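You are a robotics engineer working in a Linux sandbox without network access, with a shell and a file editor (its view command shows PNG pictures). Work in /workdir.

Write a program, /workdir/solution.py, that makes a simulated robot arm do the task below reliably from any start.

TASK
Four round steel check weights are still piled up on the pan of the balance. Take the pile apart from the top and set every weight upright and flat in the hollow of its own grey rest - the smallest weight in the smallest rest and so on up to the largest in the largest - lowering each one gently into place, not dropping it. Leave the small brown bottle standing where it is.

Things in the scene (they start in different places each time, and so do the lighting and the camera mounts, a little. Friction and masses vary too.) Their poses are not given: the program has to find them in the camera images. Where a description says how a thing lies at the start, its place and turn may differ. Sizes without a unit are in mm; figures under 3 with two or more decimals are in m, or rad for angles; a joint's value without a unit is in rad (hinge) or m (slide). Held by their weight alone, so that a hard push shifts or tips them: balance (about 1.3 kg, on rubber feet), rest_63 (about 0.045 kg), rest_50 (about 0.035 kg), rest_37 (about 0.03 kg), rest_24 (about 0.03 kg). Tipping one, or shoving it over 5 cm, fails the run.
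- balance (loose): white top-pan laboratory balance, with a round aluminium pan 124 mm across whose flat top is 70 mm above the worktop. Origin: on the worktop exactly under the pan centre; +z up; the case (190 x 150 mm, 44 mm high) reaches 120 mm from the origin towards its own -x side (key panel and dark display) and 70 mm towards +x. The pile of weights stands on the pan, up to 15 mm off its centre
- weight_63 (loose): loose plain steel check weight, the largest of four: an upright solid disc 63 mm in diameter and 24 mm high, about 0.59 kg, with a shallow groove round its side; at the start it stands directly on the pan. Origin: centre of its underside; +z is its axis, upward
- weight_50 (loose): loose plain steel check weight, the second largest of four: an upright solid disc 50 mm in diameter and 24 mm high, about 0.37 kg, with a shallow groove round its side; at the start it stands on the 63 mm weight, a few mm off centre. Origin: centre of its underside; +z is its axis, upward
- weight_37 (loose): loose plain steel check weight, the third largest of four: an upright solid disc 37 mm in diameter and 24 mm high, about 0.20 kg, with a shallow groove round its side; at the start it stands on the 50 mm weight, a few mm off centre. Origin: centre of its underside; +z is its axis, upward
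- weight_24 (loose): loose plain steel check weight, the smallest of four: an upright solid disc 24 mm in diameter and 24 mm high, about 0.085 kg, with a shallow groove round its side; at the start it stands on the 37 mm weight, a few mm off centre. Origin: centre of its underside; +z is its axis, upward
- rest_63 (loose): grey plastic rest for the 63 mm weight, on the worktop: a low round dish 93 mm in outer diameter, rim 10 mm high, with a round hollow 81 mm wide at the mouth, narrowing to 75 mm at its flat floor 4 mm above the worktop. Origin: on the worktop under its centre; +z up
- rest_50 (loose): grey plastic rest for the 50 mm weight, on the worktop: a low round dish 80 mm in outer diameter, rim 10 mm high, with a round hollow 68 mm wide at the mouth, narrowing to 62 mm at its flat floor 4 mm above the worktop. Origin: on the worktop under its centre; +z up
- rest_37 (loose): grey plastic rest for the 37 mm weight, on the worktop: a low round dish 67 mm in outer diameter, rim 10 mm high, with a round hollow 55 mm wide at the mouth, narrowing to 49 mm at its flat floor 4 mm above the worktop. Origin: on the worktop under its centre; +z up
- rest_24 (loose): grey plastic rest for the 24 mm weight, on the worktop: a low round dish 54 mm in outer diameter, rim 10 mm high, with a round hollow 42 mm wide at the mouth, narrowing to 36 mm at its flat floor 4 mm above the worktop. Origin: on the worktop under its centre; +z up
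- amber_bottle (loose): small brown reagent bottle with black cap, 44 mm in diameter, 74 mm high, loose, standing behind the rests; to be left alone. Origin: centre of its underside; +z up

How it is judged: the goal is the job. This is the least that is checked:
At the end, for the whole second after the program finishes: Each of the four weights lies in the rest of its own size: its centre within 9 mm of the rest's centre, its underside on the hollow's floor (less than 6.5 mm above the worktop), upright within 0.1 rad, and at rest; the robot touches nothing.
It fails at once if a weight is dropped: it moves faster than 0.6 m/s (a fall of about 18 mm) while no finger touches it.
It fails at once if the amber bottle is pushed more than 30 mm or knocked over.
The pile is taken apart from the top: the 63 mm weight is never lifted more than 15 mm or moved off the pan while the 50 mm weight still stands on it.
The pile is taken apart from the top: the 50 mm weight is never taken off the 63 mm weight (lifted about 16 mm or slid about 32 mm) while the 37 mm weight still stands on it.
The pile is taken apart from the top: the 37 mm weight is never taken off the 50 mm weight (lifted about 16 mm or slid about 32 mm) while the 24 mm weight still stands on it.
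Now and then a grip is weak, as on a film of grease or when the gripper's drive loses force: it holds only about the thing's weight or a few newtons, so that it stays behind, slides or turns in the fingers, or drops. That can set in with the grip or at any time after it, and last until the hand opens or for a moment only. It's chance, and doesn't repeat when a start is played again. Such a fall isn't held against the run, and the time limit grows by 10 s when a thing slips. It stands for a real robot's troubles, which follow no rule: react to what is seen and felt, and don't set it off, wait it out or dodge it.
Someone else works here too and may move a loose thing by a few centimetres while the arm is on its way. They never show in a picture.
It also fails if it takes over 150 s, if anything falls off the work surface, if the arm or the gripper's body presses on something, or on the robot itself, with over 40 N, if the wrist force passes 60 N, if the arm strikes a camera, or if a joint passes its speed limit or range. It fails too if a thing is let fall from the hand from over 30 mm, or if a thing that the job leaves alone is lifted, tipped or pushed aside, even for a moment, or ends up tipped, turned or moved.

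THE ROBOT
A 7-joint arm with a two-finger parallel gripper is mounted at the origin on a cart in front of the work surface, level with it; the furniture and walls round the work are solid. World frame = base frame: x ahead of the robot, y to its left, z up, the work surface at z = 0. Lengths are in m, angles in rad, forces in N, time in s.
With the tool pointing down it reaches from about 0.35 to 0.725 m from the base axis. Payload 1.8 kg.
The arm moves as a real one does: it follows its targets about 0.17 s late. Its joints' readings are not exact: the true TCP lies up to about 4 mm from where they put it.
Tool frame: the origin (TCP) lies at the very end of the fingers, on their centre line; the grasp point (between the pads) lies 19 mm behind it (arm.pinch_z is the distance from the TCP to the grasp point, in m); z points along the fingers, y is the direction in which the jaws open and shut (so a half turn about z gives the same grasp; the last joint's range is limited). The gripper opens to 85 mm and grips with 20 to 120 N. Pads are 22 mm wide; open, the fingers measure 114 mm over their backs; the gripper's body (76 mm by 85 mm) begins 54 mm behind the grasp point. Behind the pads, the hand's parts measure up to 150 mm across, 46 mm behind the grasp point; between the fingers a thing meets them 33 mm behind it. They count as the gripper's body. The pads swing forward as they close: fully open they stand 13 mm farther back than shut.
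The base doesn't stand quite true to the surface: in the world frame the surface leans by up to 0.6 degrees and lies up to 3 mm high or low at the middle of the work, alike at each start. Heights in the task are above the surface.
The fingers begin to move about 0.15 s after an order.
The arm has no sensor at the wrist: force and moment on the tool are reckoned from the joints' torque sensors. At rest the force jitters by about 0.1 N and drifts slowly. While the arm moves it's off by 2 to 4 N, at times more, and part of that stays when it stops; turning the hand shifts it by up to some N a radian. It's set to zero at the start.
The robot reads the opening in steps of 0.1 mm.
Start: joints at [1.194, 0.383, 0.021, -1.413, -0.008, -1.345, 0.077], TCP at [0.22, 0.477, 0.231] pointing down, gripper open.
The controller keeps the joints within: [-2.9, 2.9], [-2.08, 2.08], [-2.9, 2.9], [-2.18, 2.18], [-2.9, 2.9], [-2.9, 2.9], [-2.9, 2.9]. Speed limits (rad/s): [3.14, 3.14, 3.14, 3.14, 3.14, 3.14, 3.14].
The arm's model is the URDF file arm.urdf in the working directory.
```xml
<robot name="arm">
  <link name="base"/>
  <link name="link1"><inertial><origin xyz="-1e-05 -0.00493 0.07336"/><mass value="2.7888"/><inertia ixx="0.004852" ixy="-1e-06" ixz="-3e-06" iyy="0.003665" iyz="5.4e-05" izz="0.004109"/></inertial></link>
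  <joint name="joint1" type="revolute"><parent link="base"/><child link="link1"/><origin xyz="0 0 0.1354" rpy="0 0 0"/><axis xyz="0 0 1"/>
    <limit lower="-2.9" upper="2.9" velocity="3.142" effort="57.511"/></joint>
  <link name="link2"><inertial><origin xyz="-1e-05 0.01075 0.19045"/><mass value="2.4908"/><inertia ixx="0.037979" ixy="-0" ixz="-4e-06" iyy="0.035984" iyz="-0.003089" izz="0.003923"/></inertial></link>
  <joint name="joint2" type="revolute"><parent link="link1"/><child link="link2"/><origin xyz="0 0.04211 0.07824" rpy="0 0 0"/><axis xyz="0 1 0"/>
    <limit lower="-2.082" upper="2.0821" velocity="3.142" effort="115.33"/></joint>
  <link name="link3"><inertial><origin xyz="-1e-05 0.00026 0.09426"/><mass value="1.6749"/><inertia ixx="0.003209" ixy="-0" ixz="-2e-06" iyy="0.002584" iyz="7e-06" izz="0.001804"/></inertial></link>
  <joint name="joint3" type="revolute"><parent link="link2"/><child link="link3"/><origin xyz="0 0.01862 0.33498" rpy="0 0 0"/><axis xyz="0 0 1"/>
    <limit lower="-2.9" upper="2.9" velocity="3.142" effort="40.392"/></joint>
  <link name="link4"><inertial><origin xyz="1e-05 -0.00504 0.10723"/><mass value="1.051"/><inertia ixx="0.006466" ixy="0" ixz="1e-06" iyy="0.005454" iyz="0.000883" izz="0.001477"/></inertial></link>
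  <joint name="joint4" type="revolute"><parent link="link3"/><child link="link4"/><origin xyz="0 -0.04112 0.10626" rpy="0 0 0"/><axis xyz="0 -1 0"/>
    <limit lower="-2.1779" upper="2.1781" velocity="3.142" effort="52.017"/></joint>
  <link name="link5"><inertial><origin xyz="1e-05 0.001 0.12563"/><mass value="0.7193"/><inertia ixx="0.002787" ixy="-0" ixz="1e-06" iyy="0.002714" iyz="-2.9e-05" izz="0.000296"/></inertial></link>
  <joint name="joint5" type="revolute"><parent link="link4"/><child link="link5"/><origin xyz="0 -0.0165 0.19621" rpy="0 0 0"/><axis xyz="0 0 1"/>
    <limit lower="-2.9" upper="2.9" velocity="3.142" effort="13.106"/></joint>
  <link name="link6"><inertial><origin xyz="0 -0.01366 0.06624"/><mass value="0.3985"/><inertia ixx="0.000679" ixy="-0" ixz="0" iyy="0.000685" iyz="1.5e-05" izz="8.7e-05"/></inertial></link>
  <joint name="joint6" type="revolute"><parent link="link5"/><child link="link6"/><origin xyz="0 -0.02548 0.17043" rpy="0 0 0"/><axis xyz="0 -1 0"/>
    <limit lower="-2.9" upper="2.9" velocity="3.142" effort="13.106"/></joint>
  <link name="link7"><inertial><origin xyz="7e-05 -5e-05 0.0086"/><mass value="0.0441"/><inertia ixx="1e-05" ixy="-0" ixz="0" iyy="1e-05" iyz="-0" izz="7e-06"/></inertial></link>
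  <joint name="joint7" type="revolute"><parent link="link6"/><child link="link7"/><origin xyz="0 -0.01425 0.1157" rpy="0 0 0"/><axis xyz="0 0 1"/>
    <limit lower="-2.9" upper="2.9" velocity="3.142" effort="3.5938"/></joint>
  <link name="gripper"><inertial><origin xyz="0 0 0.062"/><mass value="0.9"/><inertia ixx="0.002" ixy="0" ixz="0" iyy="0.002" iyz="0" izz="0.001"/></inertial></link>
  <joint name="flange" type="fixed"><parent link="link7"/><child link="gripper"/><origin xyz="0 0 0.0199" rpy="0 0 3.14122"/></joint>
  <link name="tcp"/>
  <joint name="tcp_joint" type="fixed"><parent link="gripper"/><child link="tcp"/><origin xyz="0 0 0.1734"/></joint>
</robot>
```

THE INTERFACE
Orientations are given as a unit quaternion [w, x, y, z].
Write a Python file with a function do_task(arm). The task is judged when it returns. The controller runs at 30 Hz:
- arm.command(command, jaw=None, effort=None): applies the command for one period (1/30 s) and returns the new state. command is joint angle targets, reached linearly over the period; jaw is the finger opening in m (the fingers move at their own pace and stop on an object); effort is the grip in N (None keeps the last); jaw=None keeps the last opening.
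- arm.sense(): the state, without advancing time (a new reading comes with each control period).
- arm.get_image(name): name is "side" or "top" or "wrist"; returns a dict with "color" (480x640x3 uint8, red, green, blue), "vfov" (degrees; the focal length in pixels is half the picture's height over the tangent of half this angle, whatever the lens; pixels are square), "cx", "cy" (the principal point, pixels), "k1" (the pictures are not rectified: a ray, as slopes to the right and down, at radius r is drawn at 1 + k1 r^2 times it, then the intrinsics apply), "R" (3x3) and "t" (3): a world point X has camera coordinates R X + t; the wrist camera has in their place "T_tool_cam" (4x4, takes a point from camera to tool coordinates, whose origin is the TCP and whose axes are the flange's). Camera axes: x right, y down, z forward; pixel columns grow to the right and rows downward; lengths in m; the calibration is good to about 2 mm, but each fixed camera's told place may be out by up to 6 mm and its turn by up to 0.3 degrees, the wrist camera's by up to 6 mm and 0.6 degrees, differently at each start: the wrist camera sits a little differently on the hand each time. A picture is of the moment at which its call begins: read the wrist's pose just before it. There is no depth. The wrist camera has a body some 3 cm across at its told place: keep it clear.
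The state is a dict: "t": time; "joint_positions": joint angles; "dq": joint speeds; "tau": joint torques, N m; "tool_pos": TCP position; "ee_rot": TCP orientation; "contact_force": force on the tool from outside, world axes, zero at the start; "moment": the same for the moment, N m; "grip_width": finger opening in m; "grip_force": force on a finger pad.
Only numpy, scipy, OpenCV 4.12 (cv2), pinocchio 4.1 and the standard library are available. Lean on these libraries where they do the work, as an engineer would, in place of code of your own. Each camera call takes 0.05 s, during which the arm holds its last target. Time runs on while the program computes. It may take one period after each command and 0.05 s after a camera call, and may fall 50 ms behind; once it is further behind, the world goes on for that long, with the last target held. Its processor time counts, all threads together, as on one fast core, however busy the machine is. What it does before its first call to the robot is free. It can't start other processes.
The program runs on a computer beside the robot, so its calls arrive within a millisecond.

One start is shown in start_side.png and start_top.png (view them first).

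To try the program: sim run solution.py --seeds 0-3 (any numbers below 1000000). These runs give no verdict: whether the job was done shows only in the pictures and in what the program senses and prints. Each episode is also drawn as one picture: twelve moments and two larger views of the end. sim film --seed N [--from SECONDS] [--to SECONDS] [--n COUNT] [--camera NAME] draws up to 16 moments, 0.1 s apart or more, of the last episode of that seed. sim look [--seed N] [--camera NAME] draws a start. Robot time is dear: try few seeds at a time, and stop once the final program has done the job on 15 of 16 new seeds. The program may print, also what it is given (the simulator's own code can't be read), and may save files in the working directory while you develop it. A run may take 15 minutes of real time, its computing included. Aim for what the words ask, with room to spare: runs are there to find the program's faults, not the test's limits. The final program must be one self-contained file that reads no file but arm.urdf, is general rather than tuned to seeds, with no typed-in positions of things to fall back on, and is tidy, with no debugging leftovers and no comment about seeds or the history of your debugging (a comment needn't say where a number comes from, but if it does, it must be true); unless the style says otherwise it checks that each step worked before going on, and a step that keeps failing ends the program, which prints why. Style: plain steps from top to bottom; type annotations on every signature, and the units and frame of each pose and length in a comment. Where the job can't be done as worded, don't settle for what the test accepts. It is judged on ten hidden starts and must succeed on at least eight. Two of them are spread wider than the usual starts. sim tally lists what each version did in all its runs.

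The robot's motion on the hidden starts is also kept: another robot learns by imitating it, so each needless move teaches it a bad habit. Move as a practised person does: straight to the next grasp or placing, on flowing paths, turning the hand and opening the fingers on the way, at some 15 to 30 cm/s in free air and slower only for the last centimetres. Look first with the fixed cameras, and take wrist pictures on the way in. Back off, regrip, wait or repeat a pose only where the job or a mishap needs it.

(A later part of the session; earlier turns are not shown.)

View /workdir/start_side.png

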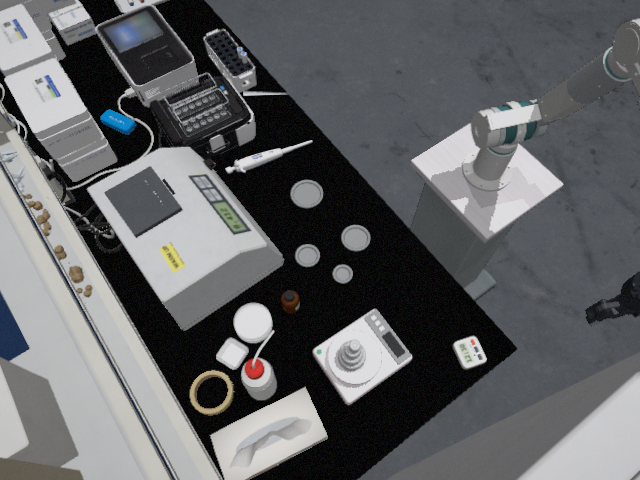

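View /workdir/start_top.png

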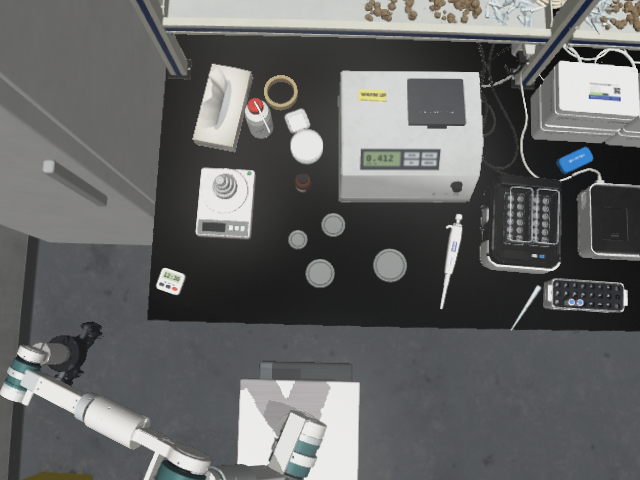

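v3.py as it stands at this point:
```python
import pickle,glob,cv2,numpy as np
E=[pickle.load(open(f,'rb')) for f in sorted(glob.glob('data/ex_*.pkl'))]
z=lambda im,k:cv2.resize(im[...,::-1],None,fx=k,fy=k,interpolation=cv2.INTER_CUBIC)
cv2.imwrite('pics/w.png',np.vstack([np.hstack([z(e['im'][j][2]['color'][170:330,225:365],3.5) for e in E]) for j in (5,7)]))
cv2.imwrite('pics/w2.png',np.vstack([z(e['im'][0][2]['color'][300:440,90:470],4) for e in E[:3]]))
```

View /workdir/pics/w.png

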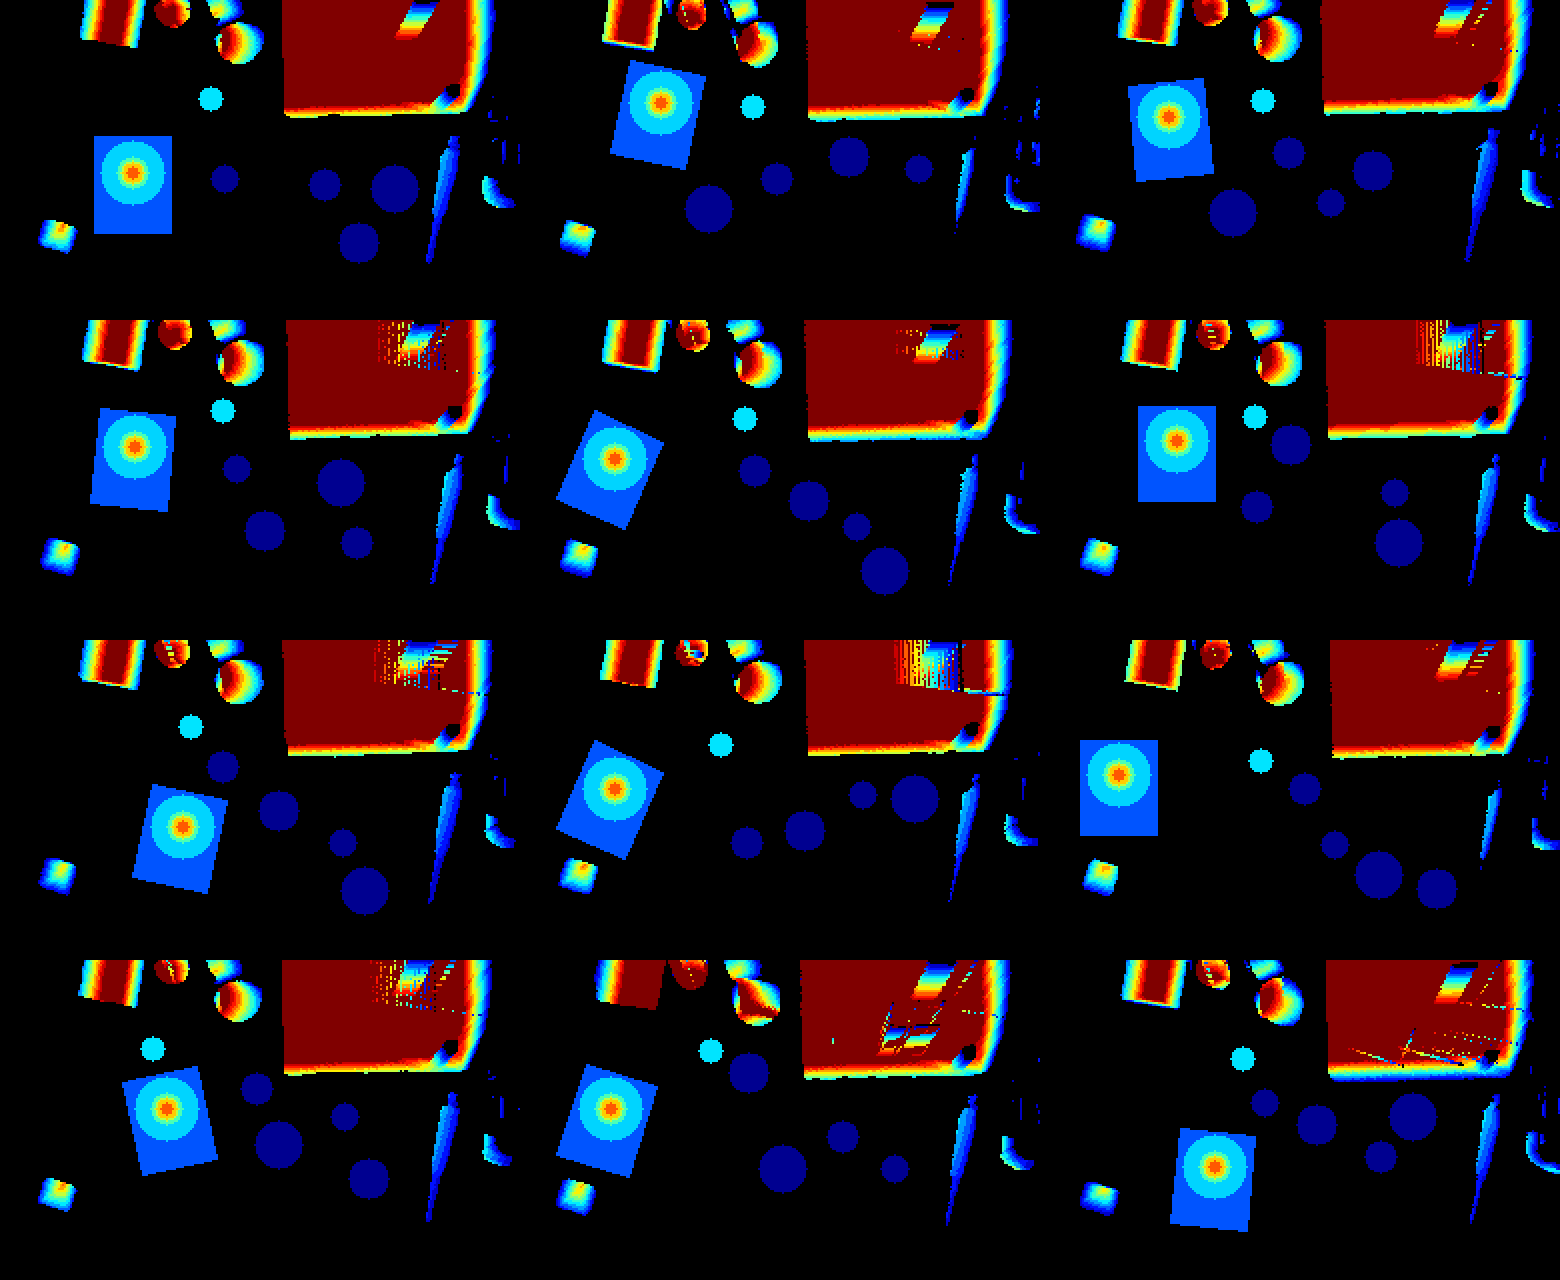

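```bash
cd /workdir; mkdir -p runs; cat > wrap.txt <<'E'

import pickle as _p, time as _t, traceback as _tb
_main=do_task
class _Arm:
    def __init__(s,a): s.a=a; s.log=[]; s.im=[]; s.pinch_z=a.pinch_z
    def sense(s): return s.a.sense()
    def command(s,q,jaw=None,effort=None):
        r=s.a.command(q,jaw,effort); s.log.append((np.array(q),jaw,r)); return r
    def get_image(s,n):
        st=s.a.sense(); r=s.a.get_image(n); s.im.append((n,st,r)); return r
_ev=[]
def LOG(tag,k,fit,view):
    t=_A.log[-1][2]['t'] if _A.log else 0
    _ev.append((tag,k,t,tuple(fit),len(_A.im)-1))
    if VERB or tag not in('weight','held','rest'): print(f"{t:6.2f} {tag} {k} {np.round(fit[0]*1e3,1)} {fit[1]:.2f} tcp {np.round(_A.log[-1][2]['tool_pos']*1e3) if _A.log else ''}")
def do_task(arm):
    global _A
    _A=_Arm(arm)
    try: _main(_A)
    except Exception: print(_tb.format_exc())
    for n in('top','side'): _A.get_image(n)
    _p.dump(dict(log=_A.log,im=_A.im,ev=_ev),open(f'runs/tmp.pkl','wb'))
E
cat > go.sh <<'E'
#!/bin/bash
# go.sh verbose seeds...
v=$1; shift
(cat solution.py; echo "VERB=$v"; cat wrap.txt; [ -n "$EXTRA" ] && cat $EXTRA) > dev.py
for s in "$@"; do sim run dev.py --seeds $s-$s | grep -v '^1 run'; mv runs/tmp.pkl runs/$s$TAG.pkl; done
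E
chmod +x go.sh; time ./go.sh 1 0
```

```text
seed 0: ran (26.93 s, 0.15 s of it while the program computed)
  peaks (forces smoothed over 0.04 s; joint_speed as a share of its limit): {'wrist_N': 9.45, 'joint_speed': 0.2}
  printed:
      1.87 weight 0 [528.4 215.7 141.4] 0.68 tcp [466. 264. 226.]
      2.12 weight 0 [528.6 214.6 140.6] 0.83 tcp [512. 226. 202.]
      2.37 weight 0 [528.6 214.2 139.8] 0.76 tcp [527. 218. 186.]
      3.95 held 0 [-5.5 -0.9 10.9] 0.09 tcp [526. 113. 133.]
      3.95 rest 0 [515.5  20.8  -0. ] 0.56 tcp [526. 113. 133.]
      4.20 held 0 [-5.5 -0.9 10.9] 0.08 tcp [523.  50.  89.]
      4.20 rest 0 [515.5  20.4  -0. ] 0.91 tcp [523.  50.  89.]
      4.45 held 0 [-5.5 -1.  10.9] 0.09 tcp [521.  28.  60.]
      4.45 rest 0 [5.155e+02 2.080e+01 2.000e-01] 0.91 tcp [521.  28.  60.]
      4.70 held 0 [-5.5 -0.8 11. ] 0.09 tcp [517.  20.  52.]
      4.70 rest 0 [5.156e+02 2.110e+01 5.000e-01] 0.78 tcp [517.  20.  52.]
      5.55 touch 0 [ 0.1 -0.1 -0.9] 3.79 tcp [516.  21.  15.]
      6.72 weight 1 [529.9 213.5 114.8] 0.66 tcp [522. 130. 131.]
      6.97 weight 1 [530.2 213.  114.5] 0.62 tcp [525. 193. 160.]
      7.22 weight 1 [530.6 213.  114.9] 0.92 tcp [528. 212. 157.]
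      9.53 held 1 [-5.4 -1.2  9.8] 0.23 tcp [514. -88. 116.]
      9.53 rest 1 [ 502.2 -181.1   -0. ] 0.30 tcp [514. -88. 116.]
      9.78 held 1 [-5.4 -1.2  9.8] 0.25 tcp [ 509. -148.   75.]
      9.78 rest 1 [ 5.018e+02 -1.786e+02  1.000e-01] 0.90 tcp [ 509. -148.   75.]
     10.03 held 1 [-5.4 -1.1  9.8] 0.25 tcp [ 505. -173.   57.]
     10.03 rest 1 [ 5.018e+02 -1.778e+02  3.000e-01] 0.73 tcp [ 505. -173.   57.]
     10.28 held 1 [-5.4 -1.2  9.8] 0.23 tcp [ 504. -176.   49.]
     10.28 rest 1 [ 5.020e+02 -1.777e+02  5.000e-01] 0.75 tcp [ 504. -176.   49.]
     11.07 touch 1 [-0.2 -1.1 -0.1] 3.60 tcp [ 502. -179.   14.]
     12.93 weight 2 [532.5 215.5  90.8] 0.61 tcp [524. 129. 139.]
     13.18 weight 2 [533.2 215.   90.9] 0.75 tcp [527. 193. 138.]
     13.43 weight 2 [533.6 215.   91.3] 0.87 tcp [531. 214. 132.]
     16.12 held 2 [-4.4 -1.2  7.9] 0.28 tcp [ 419. -160.  105.]
     16.12 rest 2 [ 407.6 -253.1   -0. ] 0.07 tcp [ 419. -160.  105.]
     16.37 held 2 [-4.4 -1.3  7.9] 0.23 tcp [ 400. -217.   72.]
     16.37 rest 2 [ 3.865e+02 -2.471e+02  1.000e-01] 0.79 tcp [ 400. -217.   72.]
     16.62 held 2 [-4.5 -1.4  7.9] 0.23 tcp [ 390. -242.   54.]
     16.62 rest 2 [ 3.869e+02 -2.463e+02  3.000e-01] 0.74 tcp [ 390. -242.   54.]
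     16.87 held 2 [ 0.9 -0.2  8.1] 0.47 tcp [ 389. -245.   47.]
     16.87 rest 2 [ 387.1 -246.2    0.4] 0.74 tcp [ 389. -245.   47.]
     17.62 touch 2 [-0.5 -1.   0.3] 2.43 tcp [ 387. -247.   13.]
     19.82 weight 3 [536.2 215.6  67.2] 0.16 tcp [508. 134. 112.]
     20.07 weight 3 [536.  214.   67.2] 0.73 tcp [525. 195. 111.]
     20.32 weight 3 [536.3 214.1  67.5] 0.85 tcp [532. 214. 107.]
     23.17 held 3 [8.4 3.2 5.2] 0.08 tcp [ 506. -224.   90.]
     23.17 rest 3 [ 500.3 -314.9    0. ] 0.00 tcp [ 506. -224.   90.]
     23.42 held 3 [-3.8 -1.   5.1] 0.25 tcp [ 501. -285.   67.]
     23.42 rest 3 [ 4.964e+02 -3.190e+02  1.000e-01] 0.62 tcp [ 501. -285.   67.]
     23.67 held 3 [1.1 0.  5.3] 0.43 tcp [ 500. -310.   50.]
     23.67 rest 3 [ 4.960e+02 -3.175e+02  4.000e-01] 0.62 tcp [ 500. -310.   50.]
     23.92 held 3 [1.3 0.1 5.3] 0.43 tcp [ 498. -317.   46.]
     23.92 rest 3 [ 496.3 -317.3    0.8] 0.66 tcp [ 498. -317.   46.]
     24.60 touch 3 [ 0.7 -0.8  1.6] -0.10 tcp [ 497. -318.   12.]
seed 0 drawn, picture: /workdir/pics/film_17_0.png

real	0m33.175s
user	0m0.029s
sys	0m0.010s
```

View /workdir/pics/film_17_0.png

```bash
cd /workdir; cat > sh.py <<'E'
import sys,pickle,cv2,numpy as np
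R=pickle.load(open(f'runs/{sys.argv[1]}.pkl','rb')); t0,t1=float(sys.argv[2]),float(sys.argv[3]); full=len(sys.argv)>4
I=[(s['t'],r['color'][...,::-1]) for n,s,r in R['im'] if n=='wrist' and t0<=s['t']<=t1]
o=[]
for t,im in I:
    im=im.copy() if full else cv2.resize(im[150:400,150:410],None,fx=1.2,fy=1.2); cv2.putText(im,f'{t:.2f}',(5,20),0,.6,(0,255,0),2); o.append(im)
n=3 if full else 6
while len(o)%n: o.append(o[0]*0)
cv2.imwrite('pics/w.png',np.vstack([np.hstack(o[i:i+n]) for i in range(0,len(o),n)]))
E
cat > tr.py <<'E'
import sys,pickle,numpy as np,pinocchio as pin
np.set_printoptions(precision=1,suppress=True,linewidth=220)
M=pin.buildModelFromUrdf('arm.urdf');D=M.createData()
R=pickle.load(open(f'runs/{sys.argv[1]}.pkl','rb')); t0,t1=float(sys.argv[2]),float(sys.argv[3]); st=int(sys.argv[4]) if len(sys.argv)>4 else 1
for q,j,s in [l for l in R['log'] if t0<=l[2]['t']<=t1][::st]:
    pin.framesForwardKinematics(M,D,q); print(f"{s['t']:.2f}",D.oMf[M.getFrameId('tcp')].translation*1e3,s['tool_pos']*1e3,s['contact_force'],f"jaw {j*1e3:.0f} {s['grip_width']*1e3:.1f} {s['grip_force']:.0f}")
E
python3 sh.py 0 1 30; python3 tr.py 0 2.3 3.6; echo; python3 tr.py 0 4.9 6.1;echo;  python3 tr.py 0 23.9 25.5
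```

View /workdir/pics/w.png

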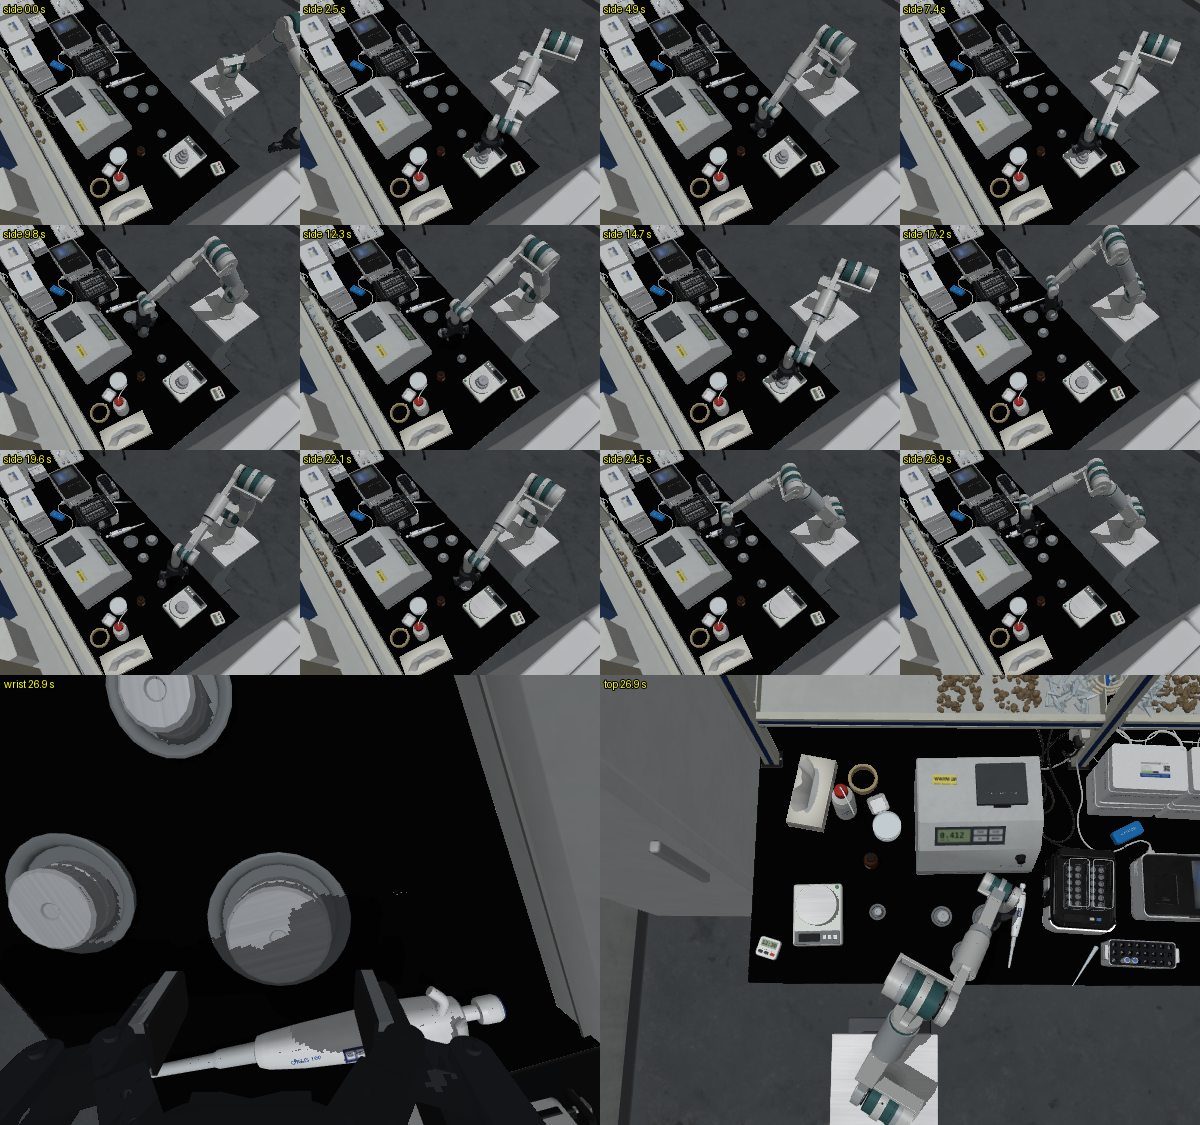

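```text
2.30 [528.6 215.  177. ] [526.1 214.4 189.2] [-1.9  0.7 -0.6] jaw 48 47.9 0
2.33 [528.6 214.8 173.6] [526.7 215.8 187.4] [-0.8 -0.4 -0.8] jaw 48 47.9 0
2.37 [528.6 214.7 170. ] [527.2 218.3 185.6] [-1.5  0.3 -1.4] jaw 48 47.9 0
2.45 [528.6 214.6 161.2] [529.  218.8 179.4] [-0.5 -0.1 -0.3] jaw 48 47.9 0
2.48 [528.6 214.5 158.2] [528.2 219.9 176.5] [-0.9  0.6 -1.1] jaw 48 47.9 0
2.52 [528.6 214.4 155.6] [528.2 219.5 173.3] [-0.6  0.3 -0.3] jaw 48 47.9 0
2.55 [528.6 214.3 153.5] [528.7 218.3 169.8] [ 0.1 -0.5 -0.1] jaw 48 47.9 0
2.58 [528.6 214.2 152.1] [528.4 218.4 166. ] [ 0.5  0.7 -0.2] jaw 48 47.9 0
2.62 [528.6 214.2 151.2] [528.1 218.2 162.4] [-0.4  1.3 -0.7] jaw 48 47.9 0
2.65 [528.6 214.2 150.8] [528.3 216.9 159.4] [-0.   0.2 -1.3] jaw 48 47.9 0
2.68 [528.6 214.2 150.7] [528.7 215.7 157.1] [-0.5  0.  -1.1] jaw 48 47.9 0
2.72 [528.6 214.2 150.7] [528.7 215.2 155.2] [-1.1  0.8 -1.6] jaw 48 47.9 0
2.75 [528.6 214.2 150.7] [529.  214.2 153.7] [-1.3  0.3 -1.1] jaw 0 47.9 0
2.78 [528.6 214.2 150.7] [529.6 212.5 152.9] [-0.6 -0.1 -1.4] jaw 0 47.9 0
2.82 [528.6 214.2 150.7] [529.7 212.4 152.4] [-0.5 -0.3 -0.4] jaw 0 47.9 0
2.85 [528.6 214.2 150.7] [529.2 213.3 151.9] [-1.1 -0.3 -0.7] jaw 0 47.9 0
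2.88 [528.6 214.2 150.7] [528.9 214.  151.5] [-0.7  0.4 -0.8] jaw 0 46.5 0
2.92 [528.6 214.2 150.7] [528.8 214.1 151.3] [-0.6  0.3 -0.7] jaw 0 42.2 0
2.95 [528.6 214.2 150.7] [528.9 214.1 151.2] [-0.2  0.2 -0.4] jaw 0 37.2 0
2.98 [528.6 214.2 150.7] [528.9 214.1 151.1] [-0.3  0.5 -0.5] jaw 0 32.3 0
3.02 [528.6 214.2 150.7] [528.9 213.9 151. ] [-0.3  0.4 -0.8] jaw 0 27.2 0
3.05 [528.6 214.2 150.7] [529.  213.6 151.1] [0.1 0.7 3.3] jaw 0 22.4 30
3.08 [528.6 214.2 150.8] [529.3 213.5 151.2] [0.5 0.6 0.6] jaw 0 21.7 50
3.12 [528.6 214.2 151.1] [529.3 213.4 151.2] [0.5 0.8 1.4] jaw 0 21.7 50
3.15 [528.6 214.2 151.9] [529.3 213.4 151.2] [0.3 0.6 3.1] jaw 0 21.7 50
3.18 [528.6 214.2 153.3] [529.3 213.4 151.2] [0.4 0.3 0.9] jaw 0 21.7 50
3.22 [528.6 214.2 155.3] [529.3 213.4 151.2] [0.5 0.5 2. ] jaw 0 21.7 50
3.25 [528.6 214.  157.6] [529.3 213.4 151.2] [0.5 0.4 2. ] jaw 0 21.7 50
3.28 [528.6 213.5 160.1] [529.1 213.2 151.3] [1.2 1.  1.4] jaw 0 21.7 50
3.32 [528.6 212.4 162.4] [528.2 212.7 151.3] [0.2 0.3 0. ] jaw 0 21.7 50
3.35 [528.5 210.5 164.3] [527.2 212.4 151.4] [-0.2 -0.1 -1.8] jaw 0 21.7 50
3.38 [528.3 207.7 165.7] [526.2 212.3 151.9] [-0.3 -0.1 -2.7] jaw 0 21.7 50
3.42 [528.1 203.9 166.4] [525.7 212.4 153.4] [-1.2  0.3 -2.9] jaw 0 21.7 50
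3.45 [527.9 198.9 166.6] [525.7 212.3 155.6] [-1.6  0.8 -1.6] jaw 0 21.7 50
3.48 [527.6 192.9 166.2] [525.7 211.6 157.9] [-1.5  1.5 -1. ] jaw 0 21.7 50
3.52 [527.2 186.  165.4] [525.5 210.8 160.1] [-1.9  1.2 -1.7] jaw 0 21.7 50
3.55 [526.9 178.1 164. ] [525.4 210.8 162.1] [-3.   4.1 -1.8] jaw 0 21.7 50
3.58 [526.4 169.6 162. ] [526.1 206.6 163.8] [-1.5  3.8 -1. ] jaw 0 21.7 50

4.92 [515.6  21.1  22. ] [515.8  20.9  35.6] [-0.3  0.5 -1.9] jaw 0 21.7 50
4.95 [515.6  21.1  20.7] [515.6  21.2  32.3] [-1.   0.8 -2.7] jaw 0 21.7 50
4.98 [515.6  21.1  19.8] [515.4  21.3  29.3] [-1.3 -0.2 -2.2] jaw 0 21.7 50
5.02 [515.6  21.1  19.1] [515.3  21.3  26.7] [-1.5  0.5 -2.4] jaw 0 21.7 50
5.05 [515.6  21.1  18.6] [515.3  21.2  24.6] [-0.7  0.2 -1.5] jaw 0 21.7 50
5.08 [515.6  21.1  18.2] [515.3  21.1  22.9] [-0.8  0.  -1.3] jaw 0 21.7 50
5.12 [515.6  21.1  17.7] [515.4  21.1  21.6] [-1.2 -0.1 -1.4] jaw 0 21.7 50
5.15 [515.6  21.1  17.2] [515.4  21.1  20.6] [-1.5 -0.3 -1.3] jaw 0 21.7 50
5.18 [515.6  21.1  16.8] [515.5  21.1  19.7] [-1.9 -0.6 -0.8] jaw 0 21.7 50
5.22 [515.6  21.1  16.3] [515.6  21.1  19. ] [-1.6 -0.6 -0.3] jaw 0 21.7 50
5.25 [515.6  21.1  15.8] [515.6  21.   18.4] [-1.5 -0.7 -0.8] jaw 0 21.7 50
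5.28 [515.6  21.1  15.4] [515.7  21.   17.9] [-1.3 -0.6 -0.8] jaw 0 21.7 50
5.32 [515.6  21.1  14.9] [515.7  21.   17.3] [-0.9 -0.1 -1.5] jaw 0 21.7 50
5.35 [515.6  21.1  14.4] [515.7  21.   16.8] [-1.2  0.2 -1.1] jaw 0 21.7 50
5.38 [515.6  21.1  14. ] [515.7  21.   16.3] [-1.1  0.4 -0.8] jaw 0 21.7 50
5.42 [515.6  21.1  13.5] [515.7  21.   15.9] [-1.2 -0.  -1. ] jaw 0 21.7 50
5.45 [515.6  21.1  13. ] [515.7  21.   15.4] [-1.1 -0.4 -0.8] jaw 0 21.7 50
5.48 [515.6  21.1  12.6] [515.7  21.   14.9] [-0.9 -0.2 -1.2] jaw 0 21.7 50
5.52 [515.6  21.1  12.1] [515.7  21.   14.6] [-1.  -0.1  0.5] jaw 0 21.7 50
5.55 [515.6  21.1  11.6] [515.7  21.   14.6] [-1.   0.2  3.8] jaw 0 21.7 50
5.58 [515.6  21.1  12. ] [515.7  21.   14.6] [-1.1  0.3  5.7] jaw 36 21.7 50
5.62 [515.6  21.1  14. ] [515.7  21.   14.5] [-2.2  0.4  8.6] jaw 36 21.7 50
5.65 [515.6  21.1  14.6] [515.7  21.   14.5] [-2.5  0.1  8.6] jaw 36 21.7 51
5.68 [515.6  21.1  14.6] [515.7  21.   14.5] [-2.4 -0.2  8.2] jaw 36 21.7 51
5.72 [515.6  21.1  14.6] [515.8  21.   14.4] [-0.7 -0.4  4. ] jaw 36 23.1 15
5.75 [515.6  21.1  14.6] [516.   21.4  13.7] [-0.5 -0.1 -0.8] jaw 36 27.6 0
5.78 [515.6  21.1  14.6] [516.2  21.7  13.7] [-1.2  1.5 -0.6] jaw 36 32.6 0
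5.82 [515.6  21.1  14.6] [516.3  20.3  14. ] [-1.4  0.4  0. ] jaw 36 35.7 0
5.85 [515.6  21.1  15. ] [516.5  20.3  13.8] [-0.9  0.8 -1.1] jaw 36 36.0 0
5.88 [515.6  21.1  15.9] [516.3  20.8  13.8] [-0.5  0.4 -1. ] jaw 36 36.0 0
5.92 [515.6  21.1  17.6] [516.1  21.5  13.9] [-0.5  0.4 -0.4] jaw 36 36.0 0
5.95 [515.6  21.1  20.1] [515.6  21.6  13.8] [-0.4 -0.  -1.2] jaw 36 36.0 0
5.98 [515.6  21.2  23.7] [515.1  21.7  13.8] [-0.6  0.6 -0.5] jaw 36 36.0 0
6.02 [515.6  21.7  28.3] [514.3  21.6  14.1] [-0.6  0.9 -1.6] jaw 36 36.0 0
6.05 [515.7  22.8  33.7] [513.2  21.3  15. ] [-1.   0.9 -1.8] jaw 36 36.0 0
6.08 [515.8  24.7  39.8] [512.2  21.   16.9] [-1.   1.7 -3.2] jaw 36 36.0 0

23.92 [ 496.  -317.6   32. ] [ 498.2 -316.8   45.6] [-1.2  0.6 -6.7] jaw 0 60.9 58
24.00 [ 496.  -317.5   23.4] [ 498.6 -319.6   40.5] [-0.8  0.1 -7.4] jaw 0 60.9 58
24.03 [ 496.1 -317.5   20.6] [ 498.4 -320.8   38. ] [ 1.4 -0.3 -6.9] jaw 0 60.9 58
24.07 [ 496.1 -317.4   18.2] [ 497.6 -321.5   35.4] [-0.4 -1.4 -6.5] jaw 0 60.9 58
24.10 [ 496.2 -317.4   16.4] [ 497.5 -321.2   32. ] [ 0.2 -0.8 -6. ] jaw 0 60.9 58
24.13 [ 496.3 -317.3   15.2] [ 497.3 -320.1   28.1] [ 0.1 -0.3 -7.1] jaw 0 60.9 58
24.17 [ 496.3 -317.3   14.3] [ 497.1 -318.6   24.6] [-0.4  0.1 -6.7] jaw 0 60.9 58
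24.20 [ 496.3 -317.3   13.7] [ 496.9 -317.4   21.6] [-0.   0.2 -6.9] jaw 0 60.9 58
24.23 [ 496.3 -317.3   13.2] [ 496.5 -316.8   19.3] [ 0.5  0.2 -7. ] jaw 0 60.9 58
24.27 [ 496.3 -317.3   12.7] [ 496.1 -316.7   17.6] [-0.2 -0.2 -6.9] jaw 0 60.9 58
24.30 [ 496.3 -317.3   12.3] [ 495.9 -316.5   16.4] [-0.7 -0.7 -6.6] jaw 0 60.9 58
24.33 [ 496.3 -317.3   11.8] [ 496.2 -316.2   15.3] [-0.2 -0.8 -5.9] jaw 0 60.9 58
24.37 [ 496.3 -317.3   11.3] [ 496.5 -316.1   14.4] [ 0.5 -0.7 -5.7] jaw 0 60.9 58
24.40 [ 496.3 -317.3   10.9] [ 496.6 -316.3   13.7] [-0.2 -0.7 -5.6] jaw 0 60.9 58
24.43 [ 496.3 -317.3   10.4] [ 496.7 -316.8   13.1] [-0.5 -1.  -5.2] jaw 0 60.9 58
24.47 [ 496.3 -317.3    9.9] [ 496.9 -317.2   12.6] [-1.3 -0.6 -5.8] jaw 0 60.9 58
24.50 [ 496.3 -317.3    9.5] [ 497.2 -317.5   12.1] [-1.6 -0.  -6. ] jaw 0 60.9 58
24.53 [ 496.3 -317.3    9. ] [ 497.3 -317.7   11.7] [-0.9  0.9 -2.9] jaw 0 60.9 58
24.57 [ 496.3 -317.3    8.5] [ 497.1 -317.9   11.7] [-0.7  1.5 -2.8] jaw 0 60.9 58
24.60 [ 496.3 -317.3    8.1] [ 497.  -318.1   11.7] [-0.4  1.2 -0.1] jaw 0 60.9 59
24.63 [ 496.3 -317.3    8.6] [ 497.  -318.1   11.6] [-0.2  1.4  1.7] jaw 75 60.9 59
24.67 [ 496.3 -317.3   10.9] [ 497.  -318.1   11.6] [-1.1  1.7  3.3] jaw 75 60.9 59
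24.70 [ 496.3 -317.3   11.7] [ 497.  -318.    11.6] [-1.7  1.8  3.7] jaw 75 60.9 59
24.73 [ 496.3 -317.3   11.7] [ 497.  -318.    11.6] [-2.2  1.4  3.5] jaw 75 60.9 59
24.77 [ 496.3 -317.3   11.7] [ 497.2 -318.    11.2] [-2.1  1.  -0.3] jaw 75 62.5 15
24.80 [ 496.3 -317.3   11.7] [ 497.6 -317.5   10.6] [-1.2  2.  -0.9] jaw 75 66.8 0
24.83 [ 496.3 -317.3   11.7] [ 497.5 -317.8   11.2] [-1.   1.6  0.8] jaw 75 71.5 0
24.87 [ 496.3 -317.3   11.7] [ 497.  -318.9   11.3] [-1.9 -0.   0.5] jaw 75 74.6 0
24.90 [ 496.3 -317.3   12. ] [ 497.5 -318.4   10.9] [-1.7  0.3 -0.7] jaw 75 75.0 0
24.93 [ 496.3 -317.3   12.8] [ 497.6 -317.7   10.9] [-0.4  2.  -0.4] jaw 75 75.0 0
24.97 [ 496.3 -317.3   14.2] [ 496.5 -318.8   11.1] [-1.1 -0.4 -0.1] jaw 75 75.0 0
25.00 [ 496.3 -317.3   16.4] [ 496.2 -319.    11.1] [-0.5 -0.6 -0.5] jaw 75 75.0 0
25.03 [ 496.3 -317.3   19.5] [ 496.  -318.3   10.9] [ 0.4  0.2 -1. ] jaw 75 75.0 0
25.07 [ 496.3 -317.3   23.4] [ 494.7 -318.6   10.9] [-0.7  0.  -1.6] jaw 75 75.0 0
25.10 [ 496.3 -317.3   28. ] [ 493.7 -318.8   11.6] [-0.9 -0.2 -2.1] jaw 75 75.0 0
25.13 [ 496.3 -317.3   33.2] [ 493.  -318.1   13.1] [-0.2 -0.1 -2.1] jaw 75 75.0 0
25.17 [ 496.3 -317.3   38.8] [ 492.7 -316.9   15.4] [-0.6  0.8 -2.2] jaw 75 75.0 0
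25.20 [ 496.3 -317.3   44.5] [ 492.4 -316.1   18.8] [-1.8  1.3 -2.6] jaw 75 75.0 0
25.23 [ 496.3 -317.3   50.1] [ 492.2 -316.3   23.2] [-1.5 -0.3 -1.9] jaw 75 75.0 0
25.27 [ 496.3 -317.3   55.3] [ 492.6 -316.6   28.3] [-0.9 -0.4 -1.6] jaw 75 75.0 0
25.30 [ 496.3 -317.3   59.9] [ 493.4 -316.9   33.7] [-1.8  1.6 -0.9] jaw 75 75.0 0
25.33 [ 496.3 -317.3   63.8] [ 494.2 -317.5   39.2] [-1.1  0.7 -1.2] jaw 75 75.0 0
25.37 [ 496.3 -317.3   66.9] [ 495.  -318.    44.6] [-0.1 -0.3 -0.3] jaw 75 75.0 0
25.40 [ 496.3 -317.3   69.1] [ 495.5 -318.1   49.6] [ 0.9 -0.7 -0.2] jaw 75 75.0 0
25.43 [ 496.3 -317.3   70.5] [ 495.6 -317.9   54.2] [-0.7  0.9  0.2] jaw 75 75.0 0
25.47 [ 496.3 -317.3   71.3] [ 495.7 -317.9   58.3] [-0.9  0.2 -0.2] jaw 75 75.0 0
25.50 [ 496.3 -317.3   71.6] [ 495.9 -317.9   61.8] [-1.4  0.4  0.7] jaw 75 75.0 0
```

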